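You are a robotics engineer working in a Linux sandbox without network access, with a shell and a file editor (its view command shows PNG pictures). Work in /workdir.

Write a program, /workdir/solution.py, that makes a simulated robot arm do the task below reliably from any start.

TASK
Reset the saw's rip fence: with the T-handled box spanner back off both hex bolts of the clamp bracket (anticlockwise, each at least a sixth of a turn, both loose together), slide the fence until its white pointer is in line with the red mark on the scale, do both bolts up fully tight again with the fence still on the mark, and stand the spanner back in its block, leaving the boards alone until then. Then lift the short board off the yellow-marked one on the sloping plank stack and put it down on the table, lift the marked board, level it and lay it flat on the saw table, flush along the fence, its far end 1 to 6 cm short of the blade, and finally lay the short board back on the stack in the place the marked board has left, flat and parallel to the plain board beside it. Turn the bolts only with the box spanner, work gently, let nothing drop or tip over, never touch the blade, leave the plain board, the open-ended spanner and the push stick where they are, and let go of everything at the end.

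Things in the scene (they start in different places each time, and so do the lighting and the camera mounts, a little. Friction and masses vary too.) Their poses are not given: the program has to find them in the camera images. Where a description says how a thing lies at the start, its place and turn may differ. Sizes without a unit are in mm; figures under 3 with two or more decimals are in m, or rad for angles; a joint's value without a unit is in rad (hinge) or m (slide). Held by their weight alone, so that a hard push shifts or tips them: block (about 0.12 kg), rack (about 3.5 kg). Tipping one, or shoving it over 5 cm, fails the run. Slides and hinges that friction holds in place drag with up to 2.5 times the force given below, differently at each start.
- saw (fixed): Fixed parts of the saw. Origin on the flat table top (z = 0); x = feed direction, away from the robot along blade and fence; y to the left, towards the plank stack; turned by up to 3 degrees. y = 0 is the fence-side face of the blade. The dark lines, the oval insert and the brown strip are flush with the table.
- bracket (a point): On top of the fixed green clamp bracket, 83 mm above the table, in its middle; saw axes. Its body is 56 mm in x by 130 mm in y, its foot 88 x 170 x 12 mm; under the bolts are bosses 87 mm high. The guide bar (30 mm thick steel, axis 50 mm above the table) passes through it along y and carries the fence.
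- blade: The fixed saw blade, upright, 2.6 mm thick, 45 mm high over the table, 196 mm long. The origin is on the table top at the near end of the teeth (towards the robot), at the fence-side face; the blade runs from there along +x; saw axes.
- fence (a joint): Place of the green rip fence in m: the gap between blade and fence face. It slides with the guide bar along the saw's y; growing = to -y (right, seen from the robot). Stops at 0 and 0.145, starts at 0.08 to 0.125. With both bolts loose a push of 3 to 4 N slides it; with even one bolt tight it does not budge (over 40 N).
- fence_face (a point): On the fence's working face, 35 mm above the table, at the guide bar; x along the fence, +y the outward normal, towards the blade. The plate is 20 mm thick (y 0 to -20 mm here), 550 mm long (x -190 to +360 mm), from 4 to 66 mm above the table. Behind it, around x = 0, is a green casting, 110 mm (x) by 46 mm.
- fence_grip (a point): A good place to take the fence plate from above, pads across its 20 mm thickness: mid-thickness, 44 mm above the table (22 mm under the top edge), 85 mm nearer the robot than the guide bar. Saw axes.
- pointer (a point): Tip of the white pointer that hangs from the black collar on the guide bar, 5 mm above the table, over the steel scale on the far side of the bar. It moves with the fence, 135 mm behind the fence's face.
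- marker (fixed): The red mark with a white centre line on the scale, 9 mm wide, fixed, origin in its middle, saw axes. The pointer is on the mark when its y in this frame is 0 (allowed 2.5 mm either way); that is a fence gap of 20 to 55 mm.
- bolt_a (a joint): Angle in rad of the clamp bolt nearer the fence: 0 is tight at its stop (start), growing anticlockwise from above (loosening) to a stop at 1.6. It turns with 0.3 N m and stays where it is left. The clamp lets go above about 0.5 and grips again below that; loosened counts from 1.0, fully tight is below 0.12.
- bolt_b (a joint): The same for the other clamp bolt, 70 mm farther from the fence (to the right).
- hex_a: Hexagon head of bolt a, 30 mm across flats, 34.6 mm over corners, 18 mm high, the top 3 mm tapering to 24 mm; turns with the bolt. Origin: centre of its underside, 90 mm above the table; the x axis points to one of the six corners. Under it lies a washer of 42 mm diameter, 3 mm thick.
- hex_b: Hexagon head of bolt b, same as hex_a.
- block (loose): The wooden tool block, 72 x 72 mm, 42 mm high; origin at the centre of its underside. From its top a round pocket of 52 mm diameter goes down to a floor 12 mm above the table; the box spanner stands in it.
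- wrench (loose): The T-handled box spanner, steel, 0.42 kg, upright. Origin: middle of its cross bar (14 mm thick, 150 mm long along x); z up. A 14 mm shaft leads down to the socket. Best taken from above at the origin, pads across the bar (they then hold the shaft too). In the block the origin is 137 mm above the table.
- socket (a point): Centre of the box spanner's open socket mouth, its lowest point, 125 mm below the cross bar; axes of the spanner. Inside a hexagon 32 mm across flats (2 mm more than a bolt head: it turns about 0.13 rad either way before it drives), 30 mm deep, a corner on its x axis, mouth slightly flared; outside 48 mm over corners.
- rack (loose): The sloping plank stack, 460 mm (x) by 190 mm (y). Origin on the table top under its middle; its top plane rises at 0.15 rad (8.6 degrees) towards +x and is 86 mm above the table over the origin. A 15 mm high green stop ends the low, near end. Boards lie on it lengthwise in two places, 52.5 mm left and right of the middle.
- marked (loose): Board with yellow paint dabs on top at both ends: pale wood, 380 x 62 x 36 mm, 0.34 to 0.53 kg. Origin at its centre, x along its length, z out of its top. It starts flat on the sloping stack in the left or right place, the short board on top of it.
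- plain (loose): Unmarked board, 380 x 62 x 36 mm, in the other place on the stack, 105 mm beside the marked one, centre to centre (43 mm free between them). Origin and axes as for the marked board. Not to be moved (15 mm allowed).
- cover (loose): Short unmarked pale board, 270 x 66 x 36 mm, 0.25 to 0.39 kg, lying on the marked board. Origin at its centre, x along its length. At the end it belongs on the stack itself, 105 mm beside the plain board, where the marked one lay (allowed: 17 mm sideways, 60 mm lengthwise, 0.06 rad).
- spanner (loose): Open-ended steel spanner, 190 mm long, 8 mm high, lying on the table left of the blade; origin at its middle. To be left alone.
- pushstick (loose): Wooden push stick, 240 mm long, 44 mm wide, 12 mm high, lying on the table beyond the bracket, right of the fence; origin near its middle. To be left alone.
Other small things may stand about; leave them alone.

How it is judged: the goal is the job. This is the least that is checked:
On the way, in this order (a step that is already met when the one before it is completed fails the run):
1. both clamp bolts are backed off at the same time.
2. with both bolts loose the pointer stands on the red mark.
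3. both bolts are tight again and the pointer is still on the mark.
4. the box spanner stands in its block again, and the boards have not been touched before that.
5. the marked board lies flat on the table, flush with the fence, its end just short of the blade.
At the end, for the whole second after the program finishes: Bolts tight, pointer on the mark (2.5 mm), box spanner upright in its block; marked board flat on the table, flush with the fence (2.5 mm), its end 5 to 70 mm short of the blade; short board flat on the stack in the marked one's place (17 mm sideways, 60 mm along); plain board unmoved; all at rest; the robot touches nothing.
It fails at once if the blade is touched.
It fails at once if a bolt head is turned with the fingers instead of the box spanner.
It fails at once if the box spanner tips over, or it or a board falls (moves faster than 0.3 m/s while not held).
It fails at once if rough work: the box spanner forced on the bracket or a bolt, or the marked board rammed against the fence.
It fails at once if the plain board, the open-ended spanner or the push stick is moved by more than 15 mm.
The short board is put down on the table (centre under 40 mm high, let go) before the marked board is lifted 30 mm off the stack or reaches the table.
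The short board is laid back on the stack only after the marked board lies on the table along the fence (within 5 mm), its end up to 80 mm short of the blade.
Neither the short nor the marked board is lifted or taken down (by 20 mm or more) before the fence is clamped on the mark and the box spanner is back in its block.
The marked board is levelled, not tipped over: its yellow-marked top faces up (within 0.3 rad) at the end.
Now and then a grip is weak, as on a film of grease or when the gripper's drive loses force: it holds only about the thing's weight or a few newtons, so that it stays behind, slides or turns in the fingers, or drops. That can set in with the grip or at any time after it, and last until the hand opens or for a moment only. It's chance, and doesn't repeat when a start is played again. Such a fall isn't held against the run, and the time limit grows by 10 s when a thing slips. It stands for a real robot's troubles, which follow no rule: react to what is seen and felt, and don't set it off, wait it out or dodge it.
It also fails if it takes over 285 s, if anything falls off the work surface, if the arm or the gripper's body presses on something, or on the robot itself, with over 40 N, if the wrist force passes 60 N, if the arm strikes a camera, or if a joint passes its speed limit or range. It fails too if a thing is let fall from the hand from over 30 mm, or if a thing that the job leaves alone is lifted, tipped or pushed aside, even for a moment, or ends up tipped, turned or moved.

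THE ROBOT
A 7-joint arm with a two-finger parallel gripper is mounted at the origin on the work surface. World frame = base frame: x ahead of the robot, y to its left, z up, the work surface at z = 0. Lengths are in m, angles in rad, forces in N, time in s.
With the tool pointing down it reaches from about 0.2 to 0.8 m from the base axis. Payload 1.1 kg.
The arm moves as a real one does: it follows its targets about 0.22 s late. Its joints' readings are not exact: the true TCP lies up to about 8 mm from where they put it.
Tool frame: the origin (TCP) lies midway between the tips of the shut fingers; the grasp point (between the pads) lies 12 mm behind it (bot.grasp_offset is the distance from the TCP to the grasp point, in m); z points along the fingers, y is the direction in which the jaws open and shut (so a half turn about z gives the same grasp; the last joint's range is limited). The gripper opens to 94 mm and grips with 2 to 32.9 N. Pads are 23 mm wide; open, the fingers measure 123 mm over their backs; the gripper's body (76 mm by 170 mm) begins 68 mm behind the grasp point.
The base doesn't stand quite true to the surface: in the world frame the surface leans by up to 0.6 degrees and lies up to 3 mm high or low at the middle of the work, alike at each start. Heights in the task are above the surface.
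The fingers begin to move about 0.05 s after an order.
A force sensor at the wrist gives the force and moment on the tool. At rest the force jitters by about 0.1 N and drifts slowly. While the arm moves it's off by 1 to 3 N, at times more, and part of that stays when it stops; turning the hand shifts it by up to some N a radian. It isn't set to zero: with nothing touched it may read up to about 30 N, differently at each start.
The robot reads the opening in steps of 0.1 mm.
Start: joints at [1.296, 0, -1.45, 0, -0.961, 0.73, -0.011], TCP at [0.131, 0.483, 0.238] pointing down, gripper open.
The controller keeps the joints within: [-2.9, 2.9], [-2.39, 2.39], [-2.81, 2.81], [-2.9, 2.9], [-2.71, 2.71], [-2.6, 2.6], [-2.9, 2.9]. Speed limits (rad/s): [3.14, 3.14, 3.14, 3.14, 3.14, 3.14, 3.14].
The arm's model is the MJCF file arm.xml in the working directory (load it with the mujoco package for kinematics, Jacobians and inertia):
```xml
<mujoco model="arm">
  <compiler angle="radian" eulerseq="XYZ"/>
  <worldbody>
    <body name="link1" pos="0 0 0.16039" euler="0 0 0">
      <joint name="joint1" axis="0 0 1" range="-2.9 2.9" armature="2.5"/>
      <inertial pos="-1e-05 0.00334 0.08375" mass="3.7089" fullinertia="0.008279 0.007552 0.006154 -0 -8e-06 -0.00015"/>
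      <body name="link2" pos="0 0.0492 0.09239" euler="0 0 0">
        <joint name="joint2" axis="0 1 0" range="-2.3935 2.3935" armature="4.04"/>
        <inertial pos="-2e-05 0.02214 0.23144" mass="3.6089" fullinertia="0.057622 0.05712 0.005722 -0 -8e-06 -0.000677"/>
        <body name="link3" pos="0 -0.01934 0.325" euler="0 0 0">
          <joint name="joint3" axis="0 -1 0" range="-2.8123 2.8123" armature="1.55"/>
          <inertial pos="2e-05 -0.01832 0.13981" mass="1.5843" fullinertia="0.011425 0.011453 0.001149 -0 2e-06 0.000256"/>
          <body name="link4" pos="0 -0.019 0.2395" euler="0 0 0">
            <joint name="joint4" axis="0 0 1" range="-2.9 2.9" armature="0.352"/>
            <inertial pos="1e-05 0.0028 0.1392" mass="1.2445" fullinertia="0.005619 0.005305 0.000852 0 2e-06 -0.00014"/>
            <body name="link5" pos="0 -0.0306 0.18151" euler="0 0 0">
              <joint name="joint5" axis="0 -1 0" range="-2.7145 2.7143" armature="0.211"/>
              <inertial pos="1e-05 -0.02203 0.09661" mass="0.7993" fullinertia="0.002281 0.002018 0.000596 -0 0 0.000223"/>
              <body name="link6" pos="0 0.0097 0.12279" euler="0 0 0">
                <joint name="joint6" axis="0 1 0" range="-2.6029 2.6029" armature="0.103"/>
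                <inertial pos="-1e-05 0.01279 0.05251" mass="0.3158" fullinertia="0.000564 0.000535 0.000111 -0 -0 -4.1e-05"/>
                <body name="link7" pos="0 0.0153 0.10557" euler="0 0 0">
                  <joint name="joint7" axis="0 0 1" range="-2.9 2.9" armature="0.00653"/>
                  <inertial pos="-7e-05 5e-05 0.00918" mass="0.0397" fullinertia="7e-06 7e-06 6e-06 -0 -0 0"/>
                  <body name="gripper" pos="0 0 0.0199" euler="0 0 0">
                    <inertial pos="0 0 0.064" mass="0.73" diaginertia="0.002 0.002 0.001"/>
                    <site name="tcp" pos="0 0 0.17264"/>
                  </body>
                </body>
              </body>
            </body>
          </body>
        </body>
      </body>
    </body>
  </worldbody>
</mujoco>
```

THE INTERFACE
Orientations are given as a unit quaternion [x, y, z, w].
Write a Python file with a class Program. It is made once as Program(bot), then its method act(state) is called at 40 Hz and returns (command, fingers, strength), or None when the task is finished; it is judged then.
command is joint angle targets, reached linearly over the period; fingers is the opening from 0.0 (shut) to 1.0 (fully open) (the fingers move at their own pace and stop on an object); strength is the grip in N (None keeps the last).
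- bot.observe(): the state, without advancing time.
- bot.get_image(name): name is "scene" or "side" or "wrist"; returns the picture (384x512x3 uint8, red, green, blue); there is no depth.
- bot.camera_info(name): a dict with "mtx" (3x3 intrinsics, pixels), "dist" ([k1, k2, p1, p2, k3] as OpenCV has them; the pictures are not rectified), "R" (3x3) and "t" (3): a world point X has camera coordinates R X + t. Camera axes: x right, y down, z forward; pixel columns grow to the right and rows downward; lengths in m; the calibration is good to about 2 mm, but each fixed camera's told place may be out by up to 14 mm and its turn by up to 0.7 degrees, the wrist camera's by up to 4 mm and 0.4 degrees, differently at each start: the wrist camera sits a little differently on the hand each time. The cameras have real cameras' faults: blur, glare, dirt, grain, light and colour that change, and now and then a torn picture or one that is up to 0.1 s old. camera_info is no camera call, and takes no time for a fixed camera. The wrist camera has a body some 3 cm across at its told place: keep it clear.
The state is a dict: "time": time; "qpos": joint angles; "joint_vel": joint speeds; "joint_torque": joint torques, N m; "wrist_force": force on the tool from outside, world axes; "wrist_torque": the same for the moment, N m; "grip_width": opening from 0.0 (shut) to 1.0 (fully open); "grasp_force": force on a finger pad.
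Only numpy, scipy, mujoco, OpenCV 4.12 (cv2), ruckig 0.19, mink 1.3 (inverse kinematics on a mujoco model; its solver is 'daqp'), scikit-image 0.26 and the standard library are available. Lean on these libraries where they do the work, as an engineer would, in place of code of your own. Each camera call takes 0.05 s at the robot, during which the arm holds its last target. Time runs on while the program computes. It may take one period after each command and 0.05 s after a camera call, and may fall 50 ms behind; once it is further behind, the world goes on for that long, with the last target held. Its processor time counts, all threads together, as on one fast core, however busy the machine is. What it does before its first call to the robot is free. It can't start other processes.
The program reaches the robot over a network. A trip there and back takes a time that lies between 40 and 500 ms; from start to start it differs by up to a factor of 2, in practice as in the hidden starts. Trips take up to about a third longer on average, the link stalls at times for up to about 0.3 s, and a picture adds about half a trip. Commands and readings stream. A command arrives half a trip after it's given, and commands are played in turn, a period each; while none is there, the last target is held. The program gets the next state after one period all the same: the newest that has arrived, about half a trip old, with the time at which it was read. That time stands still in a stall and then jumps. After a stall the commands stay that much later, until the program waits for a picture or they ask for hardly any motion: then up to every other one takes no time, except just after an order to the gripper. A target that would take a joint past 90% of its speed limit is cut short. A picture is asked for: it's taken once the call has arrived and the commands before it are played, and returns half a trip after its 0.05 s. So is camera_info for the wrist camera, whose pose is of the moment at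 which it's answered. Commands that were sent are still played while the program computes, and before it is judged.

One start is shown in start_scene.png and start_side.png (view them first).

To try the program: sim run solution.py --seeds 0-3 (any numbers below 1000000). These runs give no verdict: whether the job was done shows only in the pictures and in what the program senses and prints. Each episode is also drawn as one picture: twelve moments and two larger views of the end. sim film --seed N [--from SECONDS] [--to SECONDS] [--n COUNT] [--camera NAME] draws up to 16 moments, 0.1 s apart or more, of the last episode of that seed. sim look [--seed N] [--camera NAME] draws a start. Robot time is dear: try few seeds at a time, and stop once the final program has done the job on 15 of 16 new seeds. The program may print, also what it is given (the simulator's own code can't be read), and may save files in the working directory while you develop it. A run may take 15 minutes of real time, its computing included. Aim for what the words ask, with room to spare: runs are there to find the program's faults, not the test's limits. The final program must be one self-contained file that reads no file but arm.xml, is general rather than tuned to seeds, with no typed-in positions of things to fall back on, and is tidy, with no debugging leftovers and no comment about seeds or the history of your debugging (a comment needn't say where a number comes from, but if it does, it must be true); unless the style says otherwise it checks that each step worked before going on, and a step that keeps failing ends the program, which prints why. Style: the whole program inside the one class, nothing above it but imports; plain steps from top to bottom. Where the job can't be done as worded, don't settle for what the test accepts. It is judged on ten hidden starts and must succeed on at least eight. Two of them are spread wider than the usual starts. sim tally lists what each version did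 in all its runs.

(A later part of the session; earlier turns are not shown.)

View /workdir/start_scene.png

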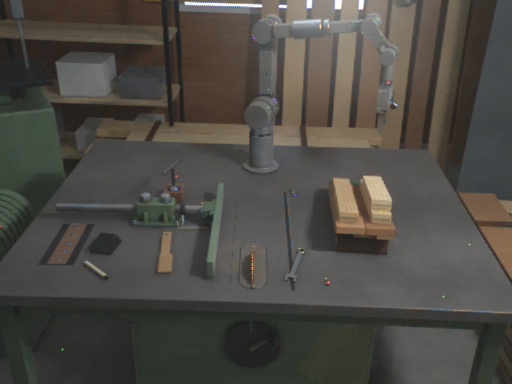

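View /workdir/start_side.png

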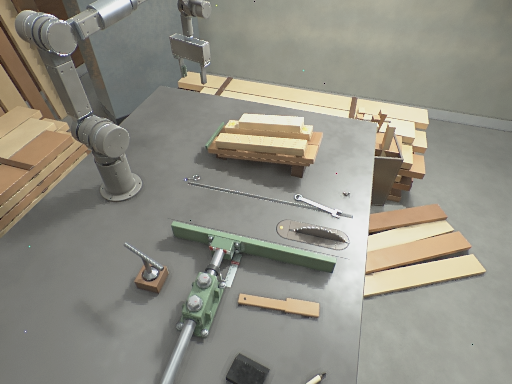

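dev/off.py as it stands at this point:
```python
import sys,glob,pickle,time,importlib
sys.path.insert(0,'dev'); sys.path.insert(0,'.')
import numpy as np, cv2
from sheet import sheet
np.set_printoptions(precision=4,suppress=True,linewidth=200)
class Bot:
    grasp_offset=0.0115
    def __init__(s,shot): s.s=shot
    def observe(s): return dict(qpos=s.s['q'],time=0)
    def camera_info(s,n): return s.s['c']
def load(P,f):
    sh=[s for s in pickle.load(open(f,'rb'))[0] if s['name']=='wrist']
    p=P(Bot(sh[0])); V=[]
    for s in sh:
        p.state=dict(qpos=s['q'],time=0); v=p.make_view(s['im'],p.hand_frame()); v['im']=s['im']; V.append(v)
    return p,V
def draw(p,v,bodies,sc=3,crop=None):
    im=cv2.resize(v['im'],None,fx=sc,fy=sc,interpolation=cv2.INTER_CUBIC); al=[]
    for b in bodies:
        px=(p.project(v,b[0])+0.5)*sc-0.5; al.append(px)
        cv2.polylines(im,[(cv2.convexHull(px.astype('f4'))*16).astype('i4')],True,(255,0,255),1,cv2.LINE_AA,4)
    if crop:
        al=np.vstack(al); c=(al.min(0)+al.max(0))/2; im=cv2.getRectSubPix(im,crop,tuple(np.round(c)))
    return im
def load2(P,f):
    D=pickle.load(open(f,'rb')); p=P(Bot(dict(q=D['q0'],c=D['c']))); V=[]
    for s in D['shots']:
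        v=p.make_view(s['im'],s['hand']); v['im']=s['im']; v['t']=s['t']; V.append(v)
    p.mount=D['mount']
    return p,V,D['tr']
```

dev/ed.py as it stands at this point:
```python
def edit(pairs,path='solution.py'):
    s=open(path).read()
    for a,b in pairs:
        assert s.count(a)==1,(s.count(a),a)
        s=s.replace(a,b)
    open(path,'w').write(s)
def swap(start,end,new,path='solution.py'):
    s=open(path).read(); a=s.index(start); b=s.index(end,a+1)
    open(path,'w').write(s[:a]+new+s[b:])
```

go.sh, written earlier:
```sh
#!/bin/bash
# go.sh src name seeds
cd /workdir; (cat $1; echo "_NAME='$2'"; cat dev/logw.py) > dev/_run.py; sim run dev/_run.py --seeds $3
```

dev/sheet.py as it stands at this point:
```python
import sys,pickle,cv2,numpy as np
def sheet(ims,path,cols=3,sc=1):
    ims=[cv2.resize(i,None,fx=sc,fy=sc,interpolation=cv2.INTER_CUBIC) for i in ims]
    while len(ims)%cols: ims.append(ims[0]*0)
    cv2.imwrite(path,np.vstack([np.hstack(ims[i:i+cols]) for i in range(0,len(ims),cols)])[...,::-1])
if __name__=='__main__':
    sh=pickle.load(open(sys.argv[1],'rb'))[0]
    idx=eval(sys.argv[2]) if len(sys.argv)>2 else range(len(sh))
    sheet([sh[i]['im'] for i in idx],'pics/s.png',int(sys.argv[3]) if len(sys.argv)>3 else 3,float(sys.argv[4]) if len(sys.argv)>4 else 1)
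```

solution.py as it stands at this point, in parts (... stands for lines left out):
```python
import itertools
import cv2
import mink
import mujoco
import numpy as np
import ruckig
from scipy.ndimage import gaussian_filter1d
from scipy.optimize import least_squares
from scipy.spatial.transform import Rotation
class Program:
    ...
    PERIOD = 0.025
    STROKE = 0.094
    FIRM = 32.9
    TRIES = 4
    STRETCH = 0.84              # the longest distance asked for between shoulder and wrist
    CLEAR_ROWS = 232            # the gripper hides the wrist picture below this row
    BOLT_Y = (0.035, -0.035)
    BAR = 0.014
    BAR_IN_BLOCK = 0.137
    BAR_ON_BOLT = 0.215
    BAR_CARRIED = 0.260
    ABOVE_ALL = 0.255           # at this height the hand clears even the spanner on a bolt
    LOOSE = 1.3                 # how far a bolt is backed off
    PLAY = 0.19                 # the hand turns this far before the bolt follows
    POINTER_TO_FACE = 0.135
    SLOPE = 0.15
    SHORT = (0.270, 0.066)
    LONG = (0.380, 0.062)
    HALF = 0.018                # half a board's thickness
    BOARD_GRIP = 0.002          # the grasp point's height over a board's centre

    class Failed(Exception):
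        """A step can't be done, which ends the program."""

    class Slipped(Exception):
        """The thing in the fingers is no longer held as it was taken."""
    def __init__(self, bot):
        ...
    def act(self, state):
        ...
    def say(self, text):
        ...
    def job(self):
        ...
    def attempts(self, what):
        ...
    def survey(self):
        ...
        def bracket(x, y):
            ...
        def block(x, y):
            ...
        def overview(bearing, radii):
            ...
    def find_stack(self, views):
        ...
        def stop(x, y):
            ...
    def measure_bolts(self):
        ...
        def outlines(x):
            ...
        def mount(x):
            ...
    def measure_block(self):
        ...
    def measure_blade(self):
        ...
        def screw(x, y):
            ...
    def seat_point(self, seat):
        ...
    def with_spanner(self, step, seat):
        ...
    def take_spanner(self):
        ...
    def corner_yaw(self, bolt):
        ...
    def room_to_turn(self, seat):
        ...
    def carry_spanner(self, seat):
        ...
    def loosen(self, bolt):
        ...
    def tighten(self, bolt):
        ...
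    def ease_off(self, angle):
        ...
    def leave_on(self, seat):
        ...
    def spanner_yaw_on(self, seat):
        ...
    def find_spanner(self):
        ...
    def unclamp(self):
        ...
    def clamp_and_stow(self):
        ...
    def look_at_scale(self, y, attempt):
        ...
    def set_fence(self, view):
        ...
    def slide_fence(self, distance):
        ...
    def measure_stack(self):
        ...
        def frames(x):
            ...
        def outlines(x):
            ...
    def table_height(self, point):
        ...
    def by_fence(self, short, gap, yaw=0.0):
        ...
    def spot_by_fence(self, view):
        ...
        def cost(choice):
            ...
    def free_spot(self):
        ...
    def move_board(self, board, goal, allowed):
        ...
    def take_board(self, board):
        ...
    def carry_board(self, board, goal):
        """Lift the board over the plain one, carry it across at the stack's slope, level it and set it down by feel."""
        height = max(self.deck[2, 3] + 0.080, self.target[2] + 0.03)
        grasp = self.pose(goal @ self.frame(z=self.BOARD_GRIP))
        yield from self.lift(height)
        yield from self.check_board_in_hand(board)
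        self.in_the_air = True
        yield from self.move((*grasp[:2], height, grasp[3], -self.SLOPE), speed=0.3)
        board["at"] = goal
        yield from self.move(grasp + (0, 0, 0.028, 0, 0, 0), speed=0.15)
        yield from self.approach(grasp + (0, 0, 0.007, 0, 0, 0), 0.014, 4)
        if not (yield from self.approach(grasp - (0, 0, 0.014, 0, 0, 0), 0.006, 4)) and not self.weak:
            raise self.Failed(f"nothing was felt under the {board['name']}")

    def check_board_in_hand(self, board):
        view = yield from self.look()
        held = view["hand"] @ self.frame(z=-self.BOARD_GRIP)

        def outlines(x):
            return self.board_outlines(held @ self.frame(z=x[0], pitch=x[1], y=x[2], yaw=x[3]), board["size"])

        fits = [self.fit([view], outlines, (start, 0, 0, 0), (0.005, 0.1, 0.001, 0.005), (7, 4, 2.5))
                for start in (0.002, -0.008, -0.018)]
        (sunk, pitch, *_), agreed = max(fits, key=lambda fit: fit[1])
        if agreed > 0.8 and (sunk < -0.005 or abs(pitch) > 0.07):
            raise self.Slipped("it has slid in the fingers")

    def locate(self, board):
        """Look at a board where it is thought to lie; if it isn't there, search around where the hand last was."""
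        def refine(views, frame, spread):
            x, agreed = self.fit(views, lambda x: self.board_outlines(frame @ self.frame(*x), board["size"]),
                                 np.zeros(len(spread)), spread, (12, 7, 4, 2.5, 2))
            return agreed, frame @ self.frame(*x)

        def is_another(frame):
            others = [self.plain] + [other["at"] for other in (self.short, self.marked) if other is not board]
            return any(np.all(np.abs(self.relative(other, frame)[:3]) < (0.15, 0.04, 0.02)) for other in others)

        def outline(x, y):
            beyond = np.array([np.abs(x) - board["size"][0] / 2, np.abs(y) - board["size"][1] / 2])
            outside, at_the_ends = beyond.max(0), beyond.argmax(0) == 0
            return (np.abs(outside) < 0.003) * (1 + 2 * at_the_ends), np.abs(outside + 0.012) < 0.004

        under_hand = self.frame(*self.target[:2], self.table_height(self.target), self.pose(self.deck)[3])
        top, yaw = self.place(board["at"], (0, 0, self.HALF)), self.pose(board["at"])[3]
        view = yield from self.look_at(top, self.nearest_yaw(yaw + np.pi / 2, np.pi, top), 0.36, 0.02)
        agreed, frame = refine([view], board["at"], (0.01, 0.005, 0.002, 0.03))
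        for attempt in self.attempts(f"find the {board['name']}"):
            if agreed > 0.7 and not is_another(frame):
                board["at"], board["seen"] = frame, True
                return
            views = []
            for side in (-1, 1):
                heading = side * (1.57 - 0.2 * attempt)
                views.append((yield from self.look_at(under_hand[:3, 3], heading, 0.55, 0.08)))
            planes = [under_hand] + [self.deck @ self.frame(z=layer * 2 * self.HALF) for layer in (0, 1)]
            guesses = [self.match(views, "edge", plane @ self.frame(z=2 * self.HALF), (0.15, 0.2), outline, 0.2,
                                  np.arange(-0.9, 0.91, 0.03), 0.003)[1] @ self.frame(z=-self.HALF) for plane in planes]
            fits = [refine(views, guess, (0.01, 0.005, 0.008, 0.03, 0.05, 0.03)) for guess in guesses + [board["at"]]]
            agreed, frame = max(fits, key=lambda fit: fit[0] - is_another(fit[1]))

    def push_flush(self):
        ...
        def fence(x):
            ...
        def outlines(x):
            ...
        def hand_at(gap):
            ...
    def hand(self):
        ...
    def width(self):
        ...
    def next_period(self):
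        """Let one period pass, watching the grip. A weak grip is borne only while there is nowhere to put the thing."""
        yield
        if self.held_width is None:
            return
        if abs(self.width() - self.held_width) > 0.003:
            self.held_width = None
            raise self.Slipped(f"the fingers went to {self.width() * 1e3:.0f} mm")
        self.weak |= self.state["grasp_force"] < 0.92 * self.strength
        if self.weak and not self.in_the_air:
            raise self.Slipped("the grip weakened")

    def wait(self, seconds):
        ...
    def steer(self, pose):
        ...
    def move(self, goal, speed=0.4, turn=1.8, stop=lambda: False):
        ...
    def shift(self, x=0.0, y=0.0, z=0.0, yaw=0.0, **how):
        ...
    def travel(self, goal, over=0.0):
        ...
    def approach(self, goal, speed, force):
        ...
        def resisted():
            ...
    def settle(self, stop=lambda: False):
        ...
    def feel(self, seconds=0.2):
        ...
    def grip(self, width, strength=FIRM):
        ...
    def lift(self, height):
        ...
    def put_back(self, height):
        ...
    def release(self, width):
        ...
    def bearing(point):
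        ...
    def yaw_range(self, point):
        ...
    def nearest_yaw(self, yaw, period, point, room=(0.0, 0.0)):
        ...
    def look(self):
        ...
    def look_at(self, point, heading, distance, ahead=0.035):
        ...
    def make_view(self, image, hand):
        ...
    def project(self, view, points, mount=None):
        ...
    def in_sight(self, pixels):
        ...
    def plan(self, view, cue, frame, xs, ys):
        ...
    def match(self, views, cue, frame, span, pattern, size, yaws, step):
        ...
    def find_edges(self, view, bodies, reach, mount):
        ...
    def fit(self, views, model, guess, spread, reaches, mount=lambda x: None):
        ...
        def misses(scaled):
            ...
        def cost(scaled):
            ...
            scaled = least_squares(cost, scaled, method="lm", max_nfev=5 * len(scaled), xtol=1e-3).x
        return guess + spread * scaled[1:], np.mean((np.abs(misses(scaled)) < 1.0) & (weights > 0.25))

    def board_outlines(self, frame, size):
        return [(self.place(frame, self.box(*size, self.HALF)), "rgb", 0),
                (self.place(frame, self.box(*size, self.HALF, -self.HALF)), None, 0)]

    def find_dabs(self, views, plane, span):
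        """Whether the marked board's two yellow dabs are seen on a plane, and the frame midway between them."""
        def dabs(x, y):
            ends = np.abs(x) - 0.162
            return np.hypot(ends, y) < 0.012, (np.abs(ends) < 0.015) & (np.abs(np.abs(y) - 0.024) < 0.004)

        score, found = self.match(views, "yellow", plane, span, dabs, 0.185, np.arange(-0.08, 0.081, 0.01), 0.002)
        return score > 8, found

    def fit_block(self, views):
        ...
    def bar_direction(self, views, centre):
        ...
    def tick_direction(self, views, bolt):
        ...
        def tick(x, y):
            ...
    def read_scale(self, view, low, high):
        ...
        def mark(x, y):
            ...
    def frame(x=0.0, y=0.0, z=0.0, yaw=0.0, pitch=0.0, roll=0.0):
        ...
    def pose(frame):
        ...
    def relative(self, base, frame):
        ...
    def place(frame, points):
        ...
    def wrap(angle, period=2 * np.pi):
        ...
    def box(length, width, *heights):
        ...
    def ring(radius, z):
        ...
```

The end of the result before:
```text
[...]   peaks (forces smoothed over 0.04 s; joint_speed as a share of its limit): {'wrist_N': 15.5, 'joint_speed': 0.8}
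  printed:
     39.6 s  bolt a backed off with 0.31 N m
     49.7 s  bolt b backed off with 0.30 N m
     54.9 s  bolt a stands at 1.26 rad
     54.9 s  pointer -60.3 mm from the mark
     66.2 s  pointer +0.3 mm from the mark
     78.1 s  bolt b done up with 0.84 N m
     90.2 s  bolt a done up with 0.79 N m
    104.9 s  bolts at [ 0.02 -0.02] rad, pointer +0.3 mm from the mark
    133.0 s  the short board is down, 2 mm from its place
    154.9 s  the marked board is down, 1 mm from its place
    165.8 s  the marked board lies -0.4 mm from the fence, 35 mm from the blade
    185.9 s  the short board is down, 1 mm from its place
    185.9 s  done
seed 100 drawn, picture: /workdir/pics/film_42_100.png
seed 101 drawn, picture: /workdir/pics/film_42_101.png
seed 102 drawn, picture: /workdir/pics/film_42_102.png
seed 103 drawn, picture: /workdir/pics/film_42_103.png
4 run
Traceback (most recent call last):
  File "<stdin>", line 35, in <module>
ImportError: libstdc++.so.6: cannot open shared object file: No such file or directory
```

```bash
cd /workdir; sim film --seed 100 --from 150.5 --to 160 --n 12 --camera wrist; python - <<'E'
import cv2,mujoco,scipy.optimize,mink
import ruckig,numpy as np
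rng=np.random.default_rng(0); bad=0
for i in range(100000):
    s=10**rng.uniform(-5,0.7,3)*(rng.random(3)<0.6)
    if s.max()<1e-5: continue
    r,p=ruckig.InputParameter(1),ruckig.Trajectory(1); r.current_position,r.target_position=[0.0],[1.0]
    r.max_velocity=[1/max(s/(10**rng.uniform(-2.3,-0.3),rng.choice([.11,.8,1.8]),0.6))]; r.max_acceleration=[1/max(s/(.9,5,2))]; r.max_jerk=[1/max(s/(6,30,12))]
    try: ruckig.Ruckig(1).calculate(r,p); assert abs(p.at_time(p.duration)[0][0]-1)<1e-6
    except Exception: bad+=1
print('ruckig failures',bad)
import glob,pickle
for f in sorted(glob.glob('log/e_*')):
    tr=pickle.load(open(f,'rb'))['tr']; o=tr[:,21]>1
    steady=np.convolve(~o,np.ones(25),'full')[:len(o)]==0
    k=steady&(tr[:,20]>0.2); print(f,sorted({(int(t)) for t in tr[k,0]}),tr[k,20].max().round(1) if k.any() else '')
E
ls -t pics | head -2
```

View /workdir/pics/film_42_100.png

```text
picture: /workdir/pics/part_1_100.png
ruckig failures 0
log/e_1893.pkl [176, 177, 178, 179] 4.3
log/e_3109.pkl [151, 152, 153, 154] 4.9
log/e_4180.pkl [] 
log/e_4853.pkl [150, 151, 152, 153] 4.3
log/e_5050.pkl [161, 162, 163, 164] 4.3
log/e_5413.pkl [149, 150, 151, 152, 153] 4.8
log/e_7666.pkl [151, 152, 153, 154] 4.3
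log/e_9156.pkl [150, 151, 152, 153] 5.0
part_1_100.png
film_42_103.png
```

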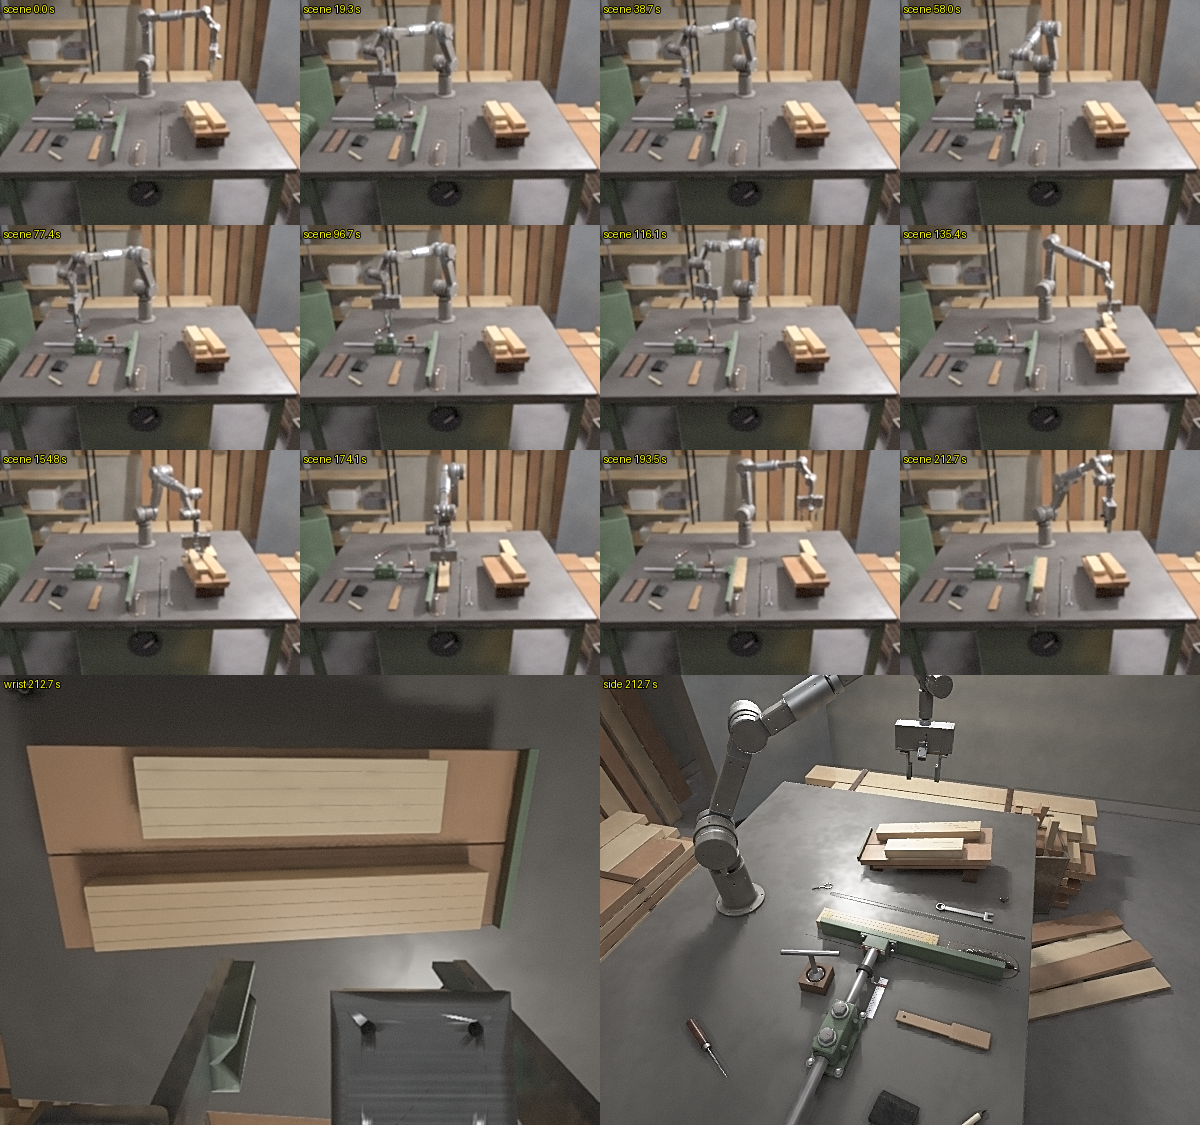

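View /workdir/pics/part_1_100.png

```bash
cd /workdir; sim run solution.py --seeds 104-109 > log/h.txt; grep -vE "backed off|stands at|printed" log/h.txt
```

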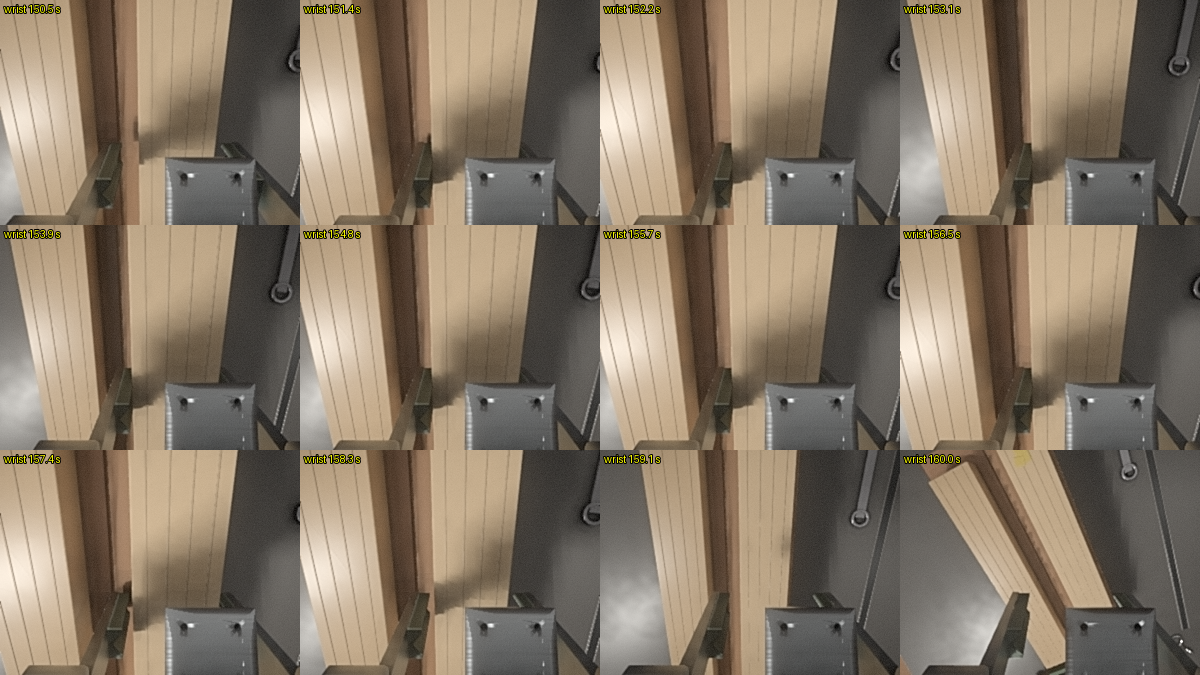

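```text
seed 104: ran (205.87 s, 1.99 s of it while the program computed)
  peaks (forces smoothed over 0.04 s; joint_speed as a share of its limit): {'wrist_N': 14.93, 'joint_speed': 0.76}
     56.0 s  pointer -80.5 mm from the mark
     67.8 s  pointer +1.0 mm from the mark
     72.8 s  the box spanner slipped: the grip weakened
     86.3 s  bolt b done up with 0.88 N m
     99.2 s  bolt a done up with 0.79 N m
    113.7 s  bolts at [0.02 0.02] rad, pointer +0.5 mm from the mark
    129.1 s  the short board slipped: the grip weakened
    129.3 s  it slid out on the way back: the fingers went to 57 mm
    152.7 s  the short board is down, 1 mm from its place
    174.5 s  the marked board is down, 1 mm from its place
    185.4 s  the marked board lies -1.3 mm from the fence, 35 mm from the blade
    204.6 s  the short board is down, 1 mm from its place
    204.6 s  done
seed 105: ran (188.87 s, 1.93 s of it while the program computed)
  peaks (forces smoothed over 0.04 s; joint_speed as a share of its limit): {'wrist_N': 17.54, 'joint_speed': 0.79}
     55.9 s  pointer -59.8 mm from the mark
     67.1 s  pointer +1.0 mm from the mark
     79.3 s  bolt b done up with 0.84 N m
     91.8 s  bolt a done up with 0.75 N m
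    106.8 s  bolts at [0.   0.02] rad, pointer +1.0 mm from the mark
    135.2 s  the short board is down, 2 mm from its place
    156.9 s  the marked board is down, 1 mm from its place
    167.7 s  the marked board lies -0.9 mm from the fence, 35 mm from the blade
    187.6 s  the short board is down, 2 mm from its place
    187.6 s  done
seed 106: ran (202.09 s, 1.59 s of it while the program computed)
  peaks (forces smoothed over 0.04 s; joint_speed as a share of its limit): {'wrist_N': 16.65, 'joint_speed': 0.78}
     31.1 s  the box spanner slipped: the grip weakened
     68.6 s  pointer -44.2 mm from the mark
     79.2 s  pointer +0.5 mm from the mark
     91.2 s  bolt b done up with 0.95 N m
    104.1 s  bolt a done up with 0.80 N m
    119.4 s  bolts at [-0.02 -0.02] rad, pointer +0.5 mm from the mark
    148.2 s  the short board is down, 2 mm from its place
    170.0 s  the marked board is down, 1 mm from its place
    180.9 s  the marked board lies -1.3 mm from the fence, 36 mm from the blade
    200.8 s  the short board is down, 3 mm from its place
    200.8 s  done
seed 107: ran (169.33 s, 2.06 s of it while the program computed)
  peaks (forces smoothed over 0.04 s; joint_speed as a share of its limit): {'wrist_N': 16.61, 'joint_speed': 0.79}
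     54.9 s  pointer -82.5 mm from the mark
     66.8 s  pointer +1.3 mm from the mark
     78.4 s  bolt b done up with 0.81 N m
     90.8 s  bolt a done up with 0.74 N m
    105.4 s  bolts at [0.04 0.  ] rad, pointer +1.0 mm from the mark
    121.4 s  the short board slipped: it has slid in the fingers
    135.6 s  the short board slipped: it has slid in the fingers
    149.6 s  the short board slipped: it has slid in the fingers
    163.7 s  the short board slipped: it has slid in the fingers
    168.0 s  STOPPED: could not move the short board
seed 108: ran (183.89 s, 1.68 s of it while the program computed)
  peaks (forces smoothed over 0.04 s; joint_speed as a share of its limit): {'wrist_N': 16.81, 'joint_speed': 0.75}
     54.8 s  pointer -47.5 mm from the mark
     65.7 s  pointer +0.3 mm from the mark
     77.0 s  bolt b done up with 0.87 N m
     89.2 s  bolt a done up with 0.75 N m
    103.9 s  bolts at [0.02 0.04] rad, pointer +0.3 mm from the mark
    131.7 s  the short board is down, 1 mm from its place
    152.8 s  the marked board is down, 1 mm from its place
    164.3 s  the marked board lies -1.3 mm from the fence, 36 mm from the blade
    182.6 s  the short board is down, 0 mm from its place
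    182.6 s  done
seed 109: ran (185.55 s, 1.61 s of it while the program computed)
  peaks (forces smoothed over 0.04 s; joint_speed as a share of its limit): {'wrist_N': 15.48, 'joint_speed': 0.8}
     54.4 s  pointer -56.3 mm from the mark
     65.5 s  pointer +0.3 mm from the mark
     77.0 s  bolt b done up with 0.86 N m
     89.1 s  bolt a done up with 0.77 N m
    104.1 s  bolts at [0.02 0.02] rad, pointer +0.0 mm from the mark
    132.0 s  the short board is down, 2 mm from its place
    153.6 s  the marked board is down, 2 mm from its place
    164.5 s  the marked board lies -1.2 mm from the fence, 44 mm from the blade
    184.2 s  the short board is down, 2 mm from its place
    184.2 s  done
seed 104 drawn, picture: /workdir/pics/film_48_104.png
seed 105 drawn, picture: /workdir/pics/film_48_105.png
seed 106 drawn, picture: /workdir/pics/film_48_106.png
seed 107 drawn, picture: /workdir/pics/film_48_107.png
seed 108 drawn, picture: /workdir/pics/film_48_108.png
seed 109 drawn, picture: /workdir/pics/film_48_109.png
6 run
```

```bash
cd /workdir; sed -e 's/        yield from self.move_board(self.marked, self.spot.*/        return/' -e 's/TRIES = 4/TRIES = 2/' solution.py > dev/short.py; dev/go.sh dev/short.py i 107 | tail -5; cat > dev/t7.py <<'E'
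from off import *
from solution import Program
ims=[]
for f in sorted(glob.glob('log/[defgi]_*.pkl')):
    p,V,tr=load2(Program,f); F=p.frame
    for v in V:
        r=tr[np.abs(tr[:,0]-v['t']).argmin()]
        if r[21]>1 or r[19]<55 or v['hand'][2,3]<0.15: continue
        size=p.SHORT if r[19]>64 else p.LONG; held=v['hand']@F(z=-0.002)
        o=lambda x:p.board_outlines(held@F(z=x[0],pitch=x[1],y=x[2],yaw=x[3]),size)
        fits=[p.fit([v],o,(s,0,0,0),(0.005,0.1,0.001,0.005),(7,4,2.5)) for s in (0.002,-0.008,-0.018)]
        odd=any(q>0.8 and x[0]<-0.004 for x,q in fits) or fits[0][1]<0.9
        if odd:
            print(f,round(v['t']),*['| %5.1f %6.3f %4.1f %.2f'%(x[0]*1e3,x[1],x[2]*1e3,q) for x,q in fits])
            if 'i_' in f or fits[0][1]<0.9: ims+=[draw(p,v,[o(x)[0] for x,q in fits],1.5)[:380]]
sheet(ims,'pics/s.png',3)
E
python dev/t7.py
```

View /workdir/pics/s.png

```text
    121.7 s  the short board slipped: it has slid in the fingers
    135.8 s  the short board slipped: it has slid in the fingers
    140.0 s  STOPPED: could not move the short board
seed 107 drawn, picture: /workdir/pics/film_49_107.png
1 run
log/d_1079.pkl 108 |   3.7  0.009  0.0 0.95 |   3.2  0.004 -0.1 0.97 | -18.1  0.002  2.9 0.96
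log/d_1079.pkl 127 |   1.3  0.011 -0.0 1.00 |   1.0  0.007 -0.1 1.00 | -20.3  0.008  2.5 0.97
log/d_1079.pkl 157 |   2.2  0.009 -0.2 1.00 |   2.0  0.007 -0.2 1.00 | -21.0 -0.002  2.8 0.98
log/d_3660.pkl 108 |   2.4  0.007  0.1 1.00 |   2.0  0.003  0.1 1.00 | -17.7  0.012  2.4 0.98
log/d_3660.pkl 157 |   3.0  0.010  0.1 1.00 |   2.6  0.006  0.0 1.00 | -17.6  0.010  2.4 1.00
log/d_5750.pkl 109 |   4.2  0.008  0.6 1.00 |   3.8  0.005  0.6 1.00 | -16.0  0.009  2.9 1.00
log/d_5750.pkl 171 |   3.0  0.007  0.6 1.00 |   2.7  0.004  0.6 1.00 | -17.6  0.008  3.0 1.00
log/d_6223.pkl 126 |   2.4  0.009  0.2 1.00 |   2.0  0.006  0.2 1.00 | -17.0  0.047  2.2 0.86
log/d_8466.pkl 108 |  -2.3  0.018 -1.6 0.98 |  -3.1  0.010 -1.7 0.98 | -25.3  0.015  0.3 1.00
log/d_8466.pkl 138 |   2.3  0.008  0.5 1.00 |   2.0  0.006  0.4 1.00 | -19.1 -0.006  2.4 0.98
log/d_8466.pkl 177 |   3.3  0.016  0.4 1.00 |   3.1  0.015  0.4 1.00 | -18.8  0.002  2.8 0.98
log/d_9821.pkl 111 |   3.3  0.005 -0.2 1.00 |  -5.9 -0.010  0.7 0.51 | -17.5  0.002  1.9 0.98
log/d_9821.pkl 131 |   2.4  0.006 -0.1 1.00 |   2.2  0.005 -0.2 0.98 | -18.3  0.003  1.7 0.97
log/d_9821.pkl 161 |   2.8  0.006 -0.2 0.88 |   2.7  0.007 -0.3 0.91 | -19.6 -0.008  1.9 0.93
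log/e_1893.pkl 139 |   4.5  0.006  0.1 1.00 |   3.7  0.000  0.2 1.00 | -16.2  0.001  2.3 1.00
log/e_1893.pkl 161 |   2.1  0.002  0.1 1.00 |   1.9  0.000  0.1 1.00 | -18.6 -0.002  2.0 1.00
log/e_3109.pkl 113 |   2.4  0.007  0.7 1.00 |   2.1  0.004  0.6 1.00 | -16.8  0.024  3.2 0.90
log/e_3109.pkl 166 |   2.5  0.002  0.8 1.00 |   2.3  0.000  0.8 1.00 | -16.7  0.019  3.3 0.91
log/e_4853.pkl 113 |   2.3  0.013  0.5 1.00 |   2.0  0.009  0.5 1.00 | -19.3 -0.002  2.7 1.00
log/e_4853.pkl 134 |   2.4  0.009  0.3 1.00 |   2.1  0.006  0.3 1.00 | -19.0  0.001  2.2 1.00
log/e_4853.pkl 165 |   3.1  0.013  0.4 1.00 |   2.9  0.012  0.4 1.00 | -19.1  0.003  2.7 1.00
log/e_5050.pkl 114 |   4.2  0.010  0.2 1.00 |   4.0  0.007  0.2 1.00 | -16.4  0.010  2.6 0.98
log/e_5050.pkl 145 |   2.3  0.011  0.1 1.00 |   2.1  0.011  0.1 1.00 | -18.7  0.004  2.3 1.00
log/e_5050.pkl 175 |   3.1  0.008  0.2 1.00 |   2.9  0.006  0.2 1.00 | -18.0  0.008  2.7 0.97
log/e_5413.pkl 112 |   4.2  0.011 -0.0 1.00 |   4.0  0.010 -0.1 1.00 | -17.1  0.001  2.2 1.00
log/e_5413.pkl 134 |   2.3  0.009 -0.0 1.00 |   1.9  0.005 -0.1 1.00 | -19.1 -0.001  1.8 1.00
log/e_5413.pkl 164 |   3.3  0.011  0.0 1.00 |   3.0  0.008 -0.0 1.00 | -18.4  0.003  2.3 1.00
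log/e_7666.pkl 114 |   3.3  0.008  0.3 1.00 |   3.1  0.006  0.3 1.00 | -17.1  0.004  2.9 1.00
log/e_7666.pkl 135 |   2.4  0.012  0.2 1.00 |   2.1  0.009  0.2 1.00 | -18.3  0.003  2.4 1.00
log/e_7666.pkl 166 |   3.2  0.011  0.2 1.00 |   3.0  0.009  0.1 1.00 | -16.5  0.021  2.6 0.86
log/e_9156.pkl 113 |   2.9  0.008  0.6 1.00 |   2.7  0.007  0.6 1.00 | -17.5  0.011  2.8 1.00
log/e_9156.pkl 134 |   2.7  0.008  0.6 1.00 |   2.4  0.006  0.6 1.00 | -17.5  0.010  2.5 0.98
log/f_1893.pkl 138 |   5.3  0.004  0.2 1.00 |  -4.4  0.009  1.3 0.50 | -15.2  0.001  2.4 1.00
log/f_1893.pkl 160 |   2.3  0.000  0.2 1.00 |   2.2 -0.001  0.2 1.00 | -18.0 -0.001  2.0 1.00
log/f_1893.pkl 184 |  -0.1  0.019  0.3 1.00 |  -0.4  0.016  0.3 1.00 | -21.5  0.008  2.2 1.00
log/f_4180.pkl 132 |   4.5  0.004  0.2 1.00 |   4.4  0.002  0.1 1.00 | -15.6  0.006  2.9 0.98
log/f_4180.pkl 146 |   3.1  0.006  0.2 1.00 |   2.9  0.005  0.2 1.00 | -18.1  0.002  3.0 1.00
log/f_4180.pkl 198 |   3.3  0.007  0.2 1.00 |   3.1  0.005  0.2 1.00 | -17.9  0.003  3.0 1.00
log/f_9156.pkl 122 |   4.1  0.006  0.7 1.00 |   3.7  0.002  0.7 1.00 | -16.3  0.006  3.0 1.00
log/f_9156.pkl 143 |   2.5  0.007  0.7 1.00 |   2.2  0.004  0.7 1.00 | -17.6  0.008  2.6 0.97
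log/f_9156.pkl 175 |   2.9  0.002  0.9 0.88 |   2.1 -0.006  0.9 0.91 | -16.1  0.020  3.0 0.50
log/g_5050.pkl 128 |   4.8  0.009  0.1 1.00 |  -3.9  0.025  1.1 0.61 | -16.0  0.003  2.5 1.00
log/g_5050.pkl 143 |   2.9  0.007  0.1 1.00 |   2.7  0.005  0.1 1.00 | -18.4  0.003  2.6 1.00
log/g_5050.pkl 164 |   2.6  0.011  0.1 1.00 |   2.1  0.006 -0.0 0.98 | -18.2  0.005  2.1 1.00
log/g_5050.pkl 195 |   2.8  0.007  0.1 1.00 |   2.6  0.006  0.1 1.00 | -18.5  0.007  2.6 1.00
log/g_5413.pkl 128 |   3.8  0.009  0.0 1.00 |   3.5  0.007 -0.0 1.00 | -17.5  0.002  2.3 1.00
log/g_5413.pkl 164 |   2.3  0.011 -0.0 1.00 |   1.9  0.007 -0.1 1.00 | -18.9  0.003  1.9 1.00
log/i_2589.pkl 122 |   9.0 -0.004 -0.5 0.90 | -11.1 -0.009  1.7 0.91 | -11.7 -0.014  1.7 0.89
log/i_2589.pkl 136 |   6.2  0.002 -0.3 0.93 |  -5.8  0.011  1.0 0.69 | -14.9 -0.008  1.8 0.95
```

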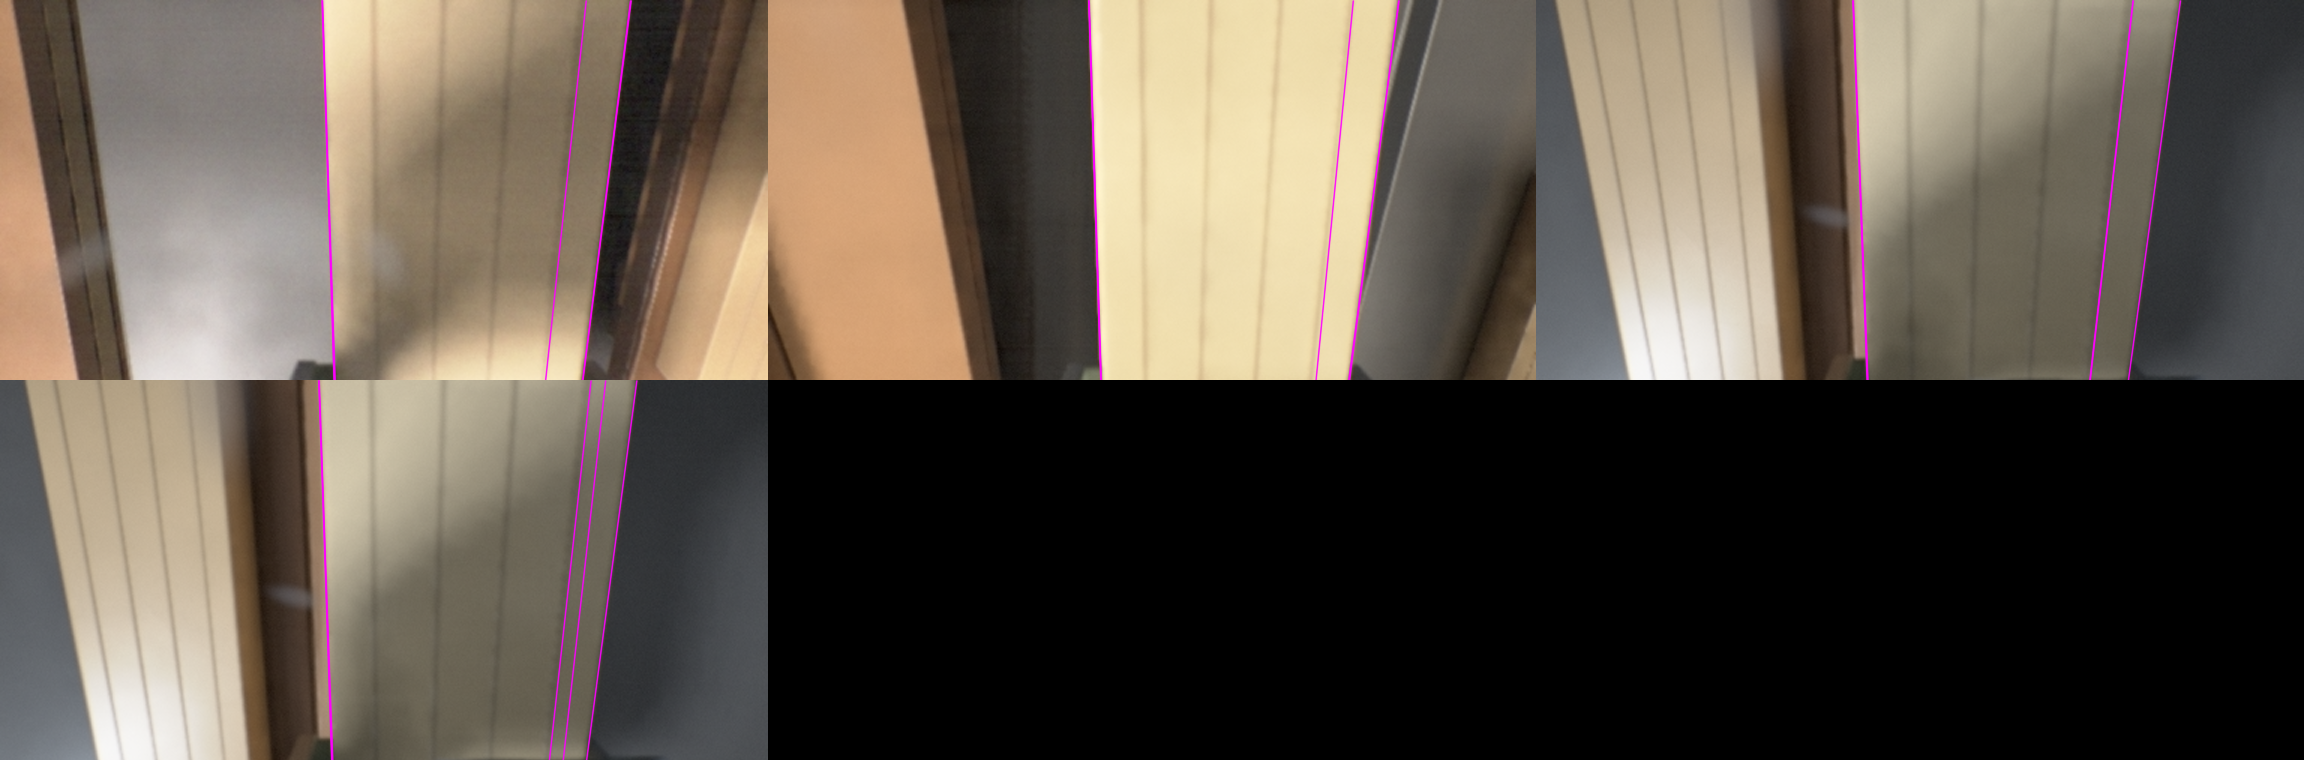

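```bash
cd /workdir; python - <<'E'
import sys; sys.path.insert(0,'dev')
from ed import *
swap("    def check_board_in_hand(","    def locate(",'''    def check_board_in_hand(self, board):
        """A board that has slid down or tilted shows its long edges in other places than a firmly held one."""
        view = yield from self.look()
        firm = self.edge_contrast(view, board, np.arange(-0.004, 0.013, 0.002), (-0.04, 0.0, 0.04))
        slid = self.edge_contrast(view, board, np.arange(-0.026, -0.009, 0.002), np.arange(-0.2, 0.21, 0.05))
        if slid > 1.3 * firm:
            raise self.Slipped("it has slid in the fingers")

''')
edit([("    def find_dabs(",'''    def edge_contrast(self, view, board, heights, pitches):
        """The best step in colour across both long edges of a board in the hand, over some heights and pitches."""
        along, band = np.linspace(0.03, 0.095, 20), np.linspace(0.0008, 0.003, 4)
        ys = np.array([side * (board["size"][1] / 2 + way * band) for side in (-1, 1) for way in (-1, 1)])
        best = 0.0
        for z, pitch in itertools.product(heights, pitches):
            top = view["hand"] @ self.frame(z=z - self.BOARD_GRIP, pitch=pitch) @ self.frame(z=self.HALF)
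            colours = self.plan(view, "rgb", top, along, ys.ravel()).reshape(len(along), *ys.shape, 3).mean(2)
            steps = np.nan_to_num(np.linalg.norm(colours[:, ::2] - colours[:, 1::2], axis=2))
            best = max(best, np.sqrt(np.median(steps, axis=0).prod()))
        return best

    def find_dabs('''),
("BOARD_GRIP = 0.002 ","BOARD_GRIP = 0.004 "),("< 0.92 * self.strength","< 0.95 * self.strength"),
("grasp - (0, 0, 0.014, 0, 0, 0)","grasp - (0, 0, 0.015, 0, 0, 0)"),
("height = max(self.deck[2, 3] + 0.080,","height = max(self.deck[2, 3] + 0.083,")])
E
cat > dev/t7.py <<'E'
from off import *
from solution import Program
Program.BOARD_GRIP=0.002
out=[]; low=[]
for f in sorted(glob.glob('log/[cdefgi]_*.pkl')):
    p,V,tr=load2(Program,f); F=p.frame
    k=(tr[:,21]<1)&(tr[:,19]>10)&(np.convolve((tr[:,21]>1),np.ones(45),'full')[:len(tr)]==0)
    r=tr[k,20]/tr[k,22]; r=r[r>0.86]; low.append(r.min().round(3))
    for v in V:
        r=tr[np.abs(tr[:,0]-v['t']).argmin()]
        if r[21]>1 or r[19]<55 or v['hand'][2,3]<0.15: continue
        b={'size':p.SHORT if r[19]>64 else p.LONG}; t=time.time()
        firm=p.edge_contrast(v,b,np.arange(-0.004,0.013,0.002),(-0.04,0,0.04)); slid=p.edge_contrast(v,b,np.arange(-0.026,-0.009,0.002),np.arange(-0.2,0.21,0.05))
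        out.append((round(float(slid/firm),2),f,round(v['t']),round(float(firm))))
print(len(out),time.time()-t,*sorted(out)[::-1][:10],sep='\n'); print(np.array(low))
E
python dev/t7.py
```

```text
65
0.01804327964782715
(2.68, 'log/d_8466.pkl', 108, 45)
(0.98, 'log/e_9156.pkl', 164, 208)
(0.97, 'log/d_1079.pkl', 127, 85)
(0.94, 'log/f_9156.pkl', 194, 214)
(0.94, 'log/f_1893.pkl', 184, 167)
(0.94, 'log/f_1893.pkl', 160, 166)
(0.94, 'log/e_1893.pkl', 161, 171)
(0.93, 'log/f_4180.pkl', 167, 219)
(0.93, 'log/e_9156.pkl', 134, 212)
(0.93, 'log/d_8466.pkl', 177, 118)
[0.999 0.986 0.999 0.999 0.998 0.999 0.999 0.999 0.995 0.998 0.999 0.994 0.998 0.999 0.999 0.999 0.987 0.999 0.993 0.999 0.998 0.999 0.999]
```

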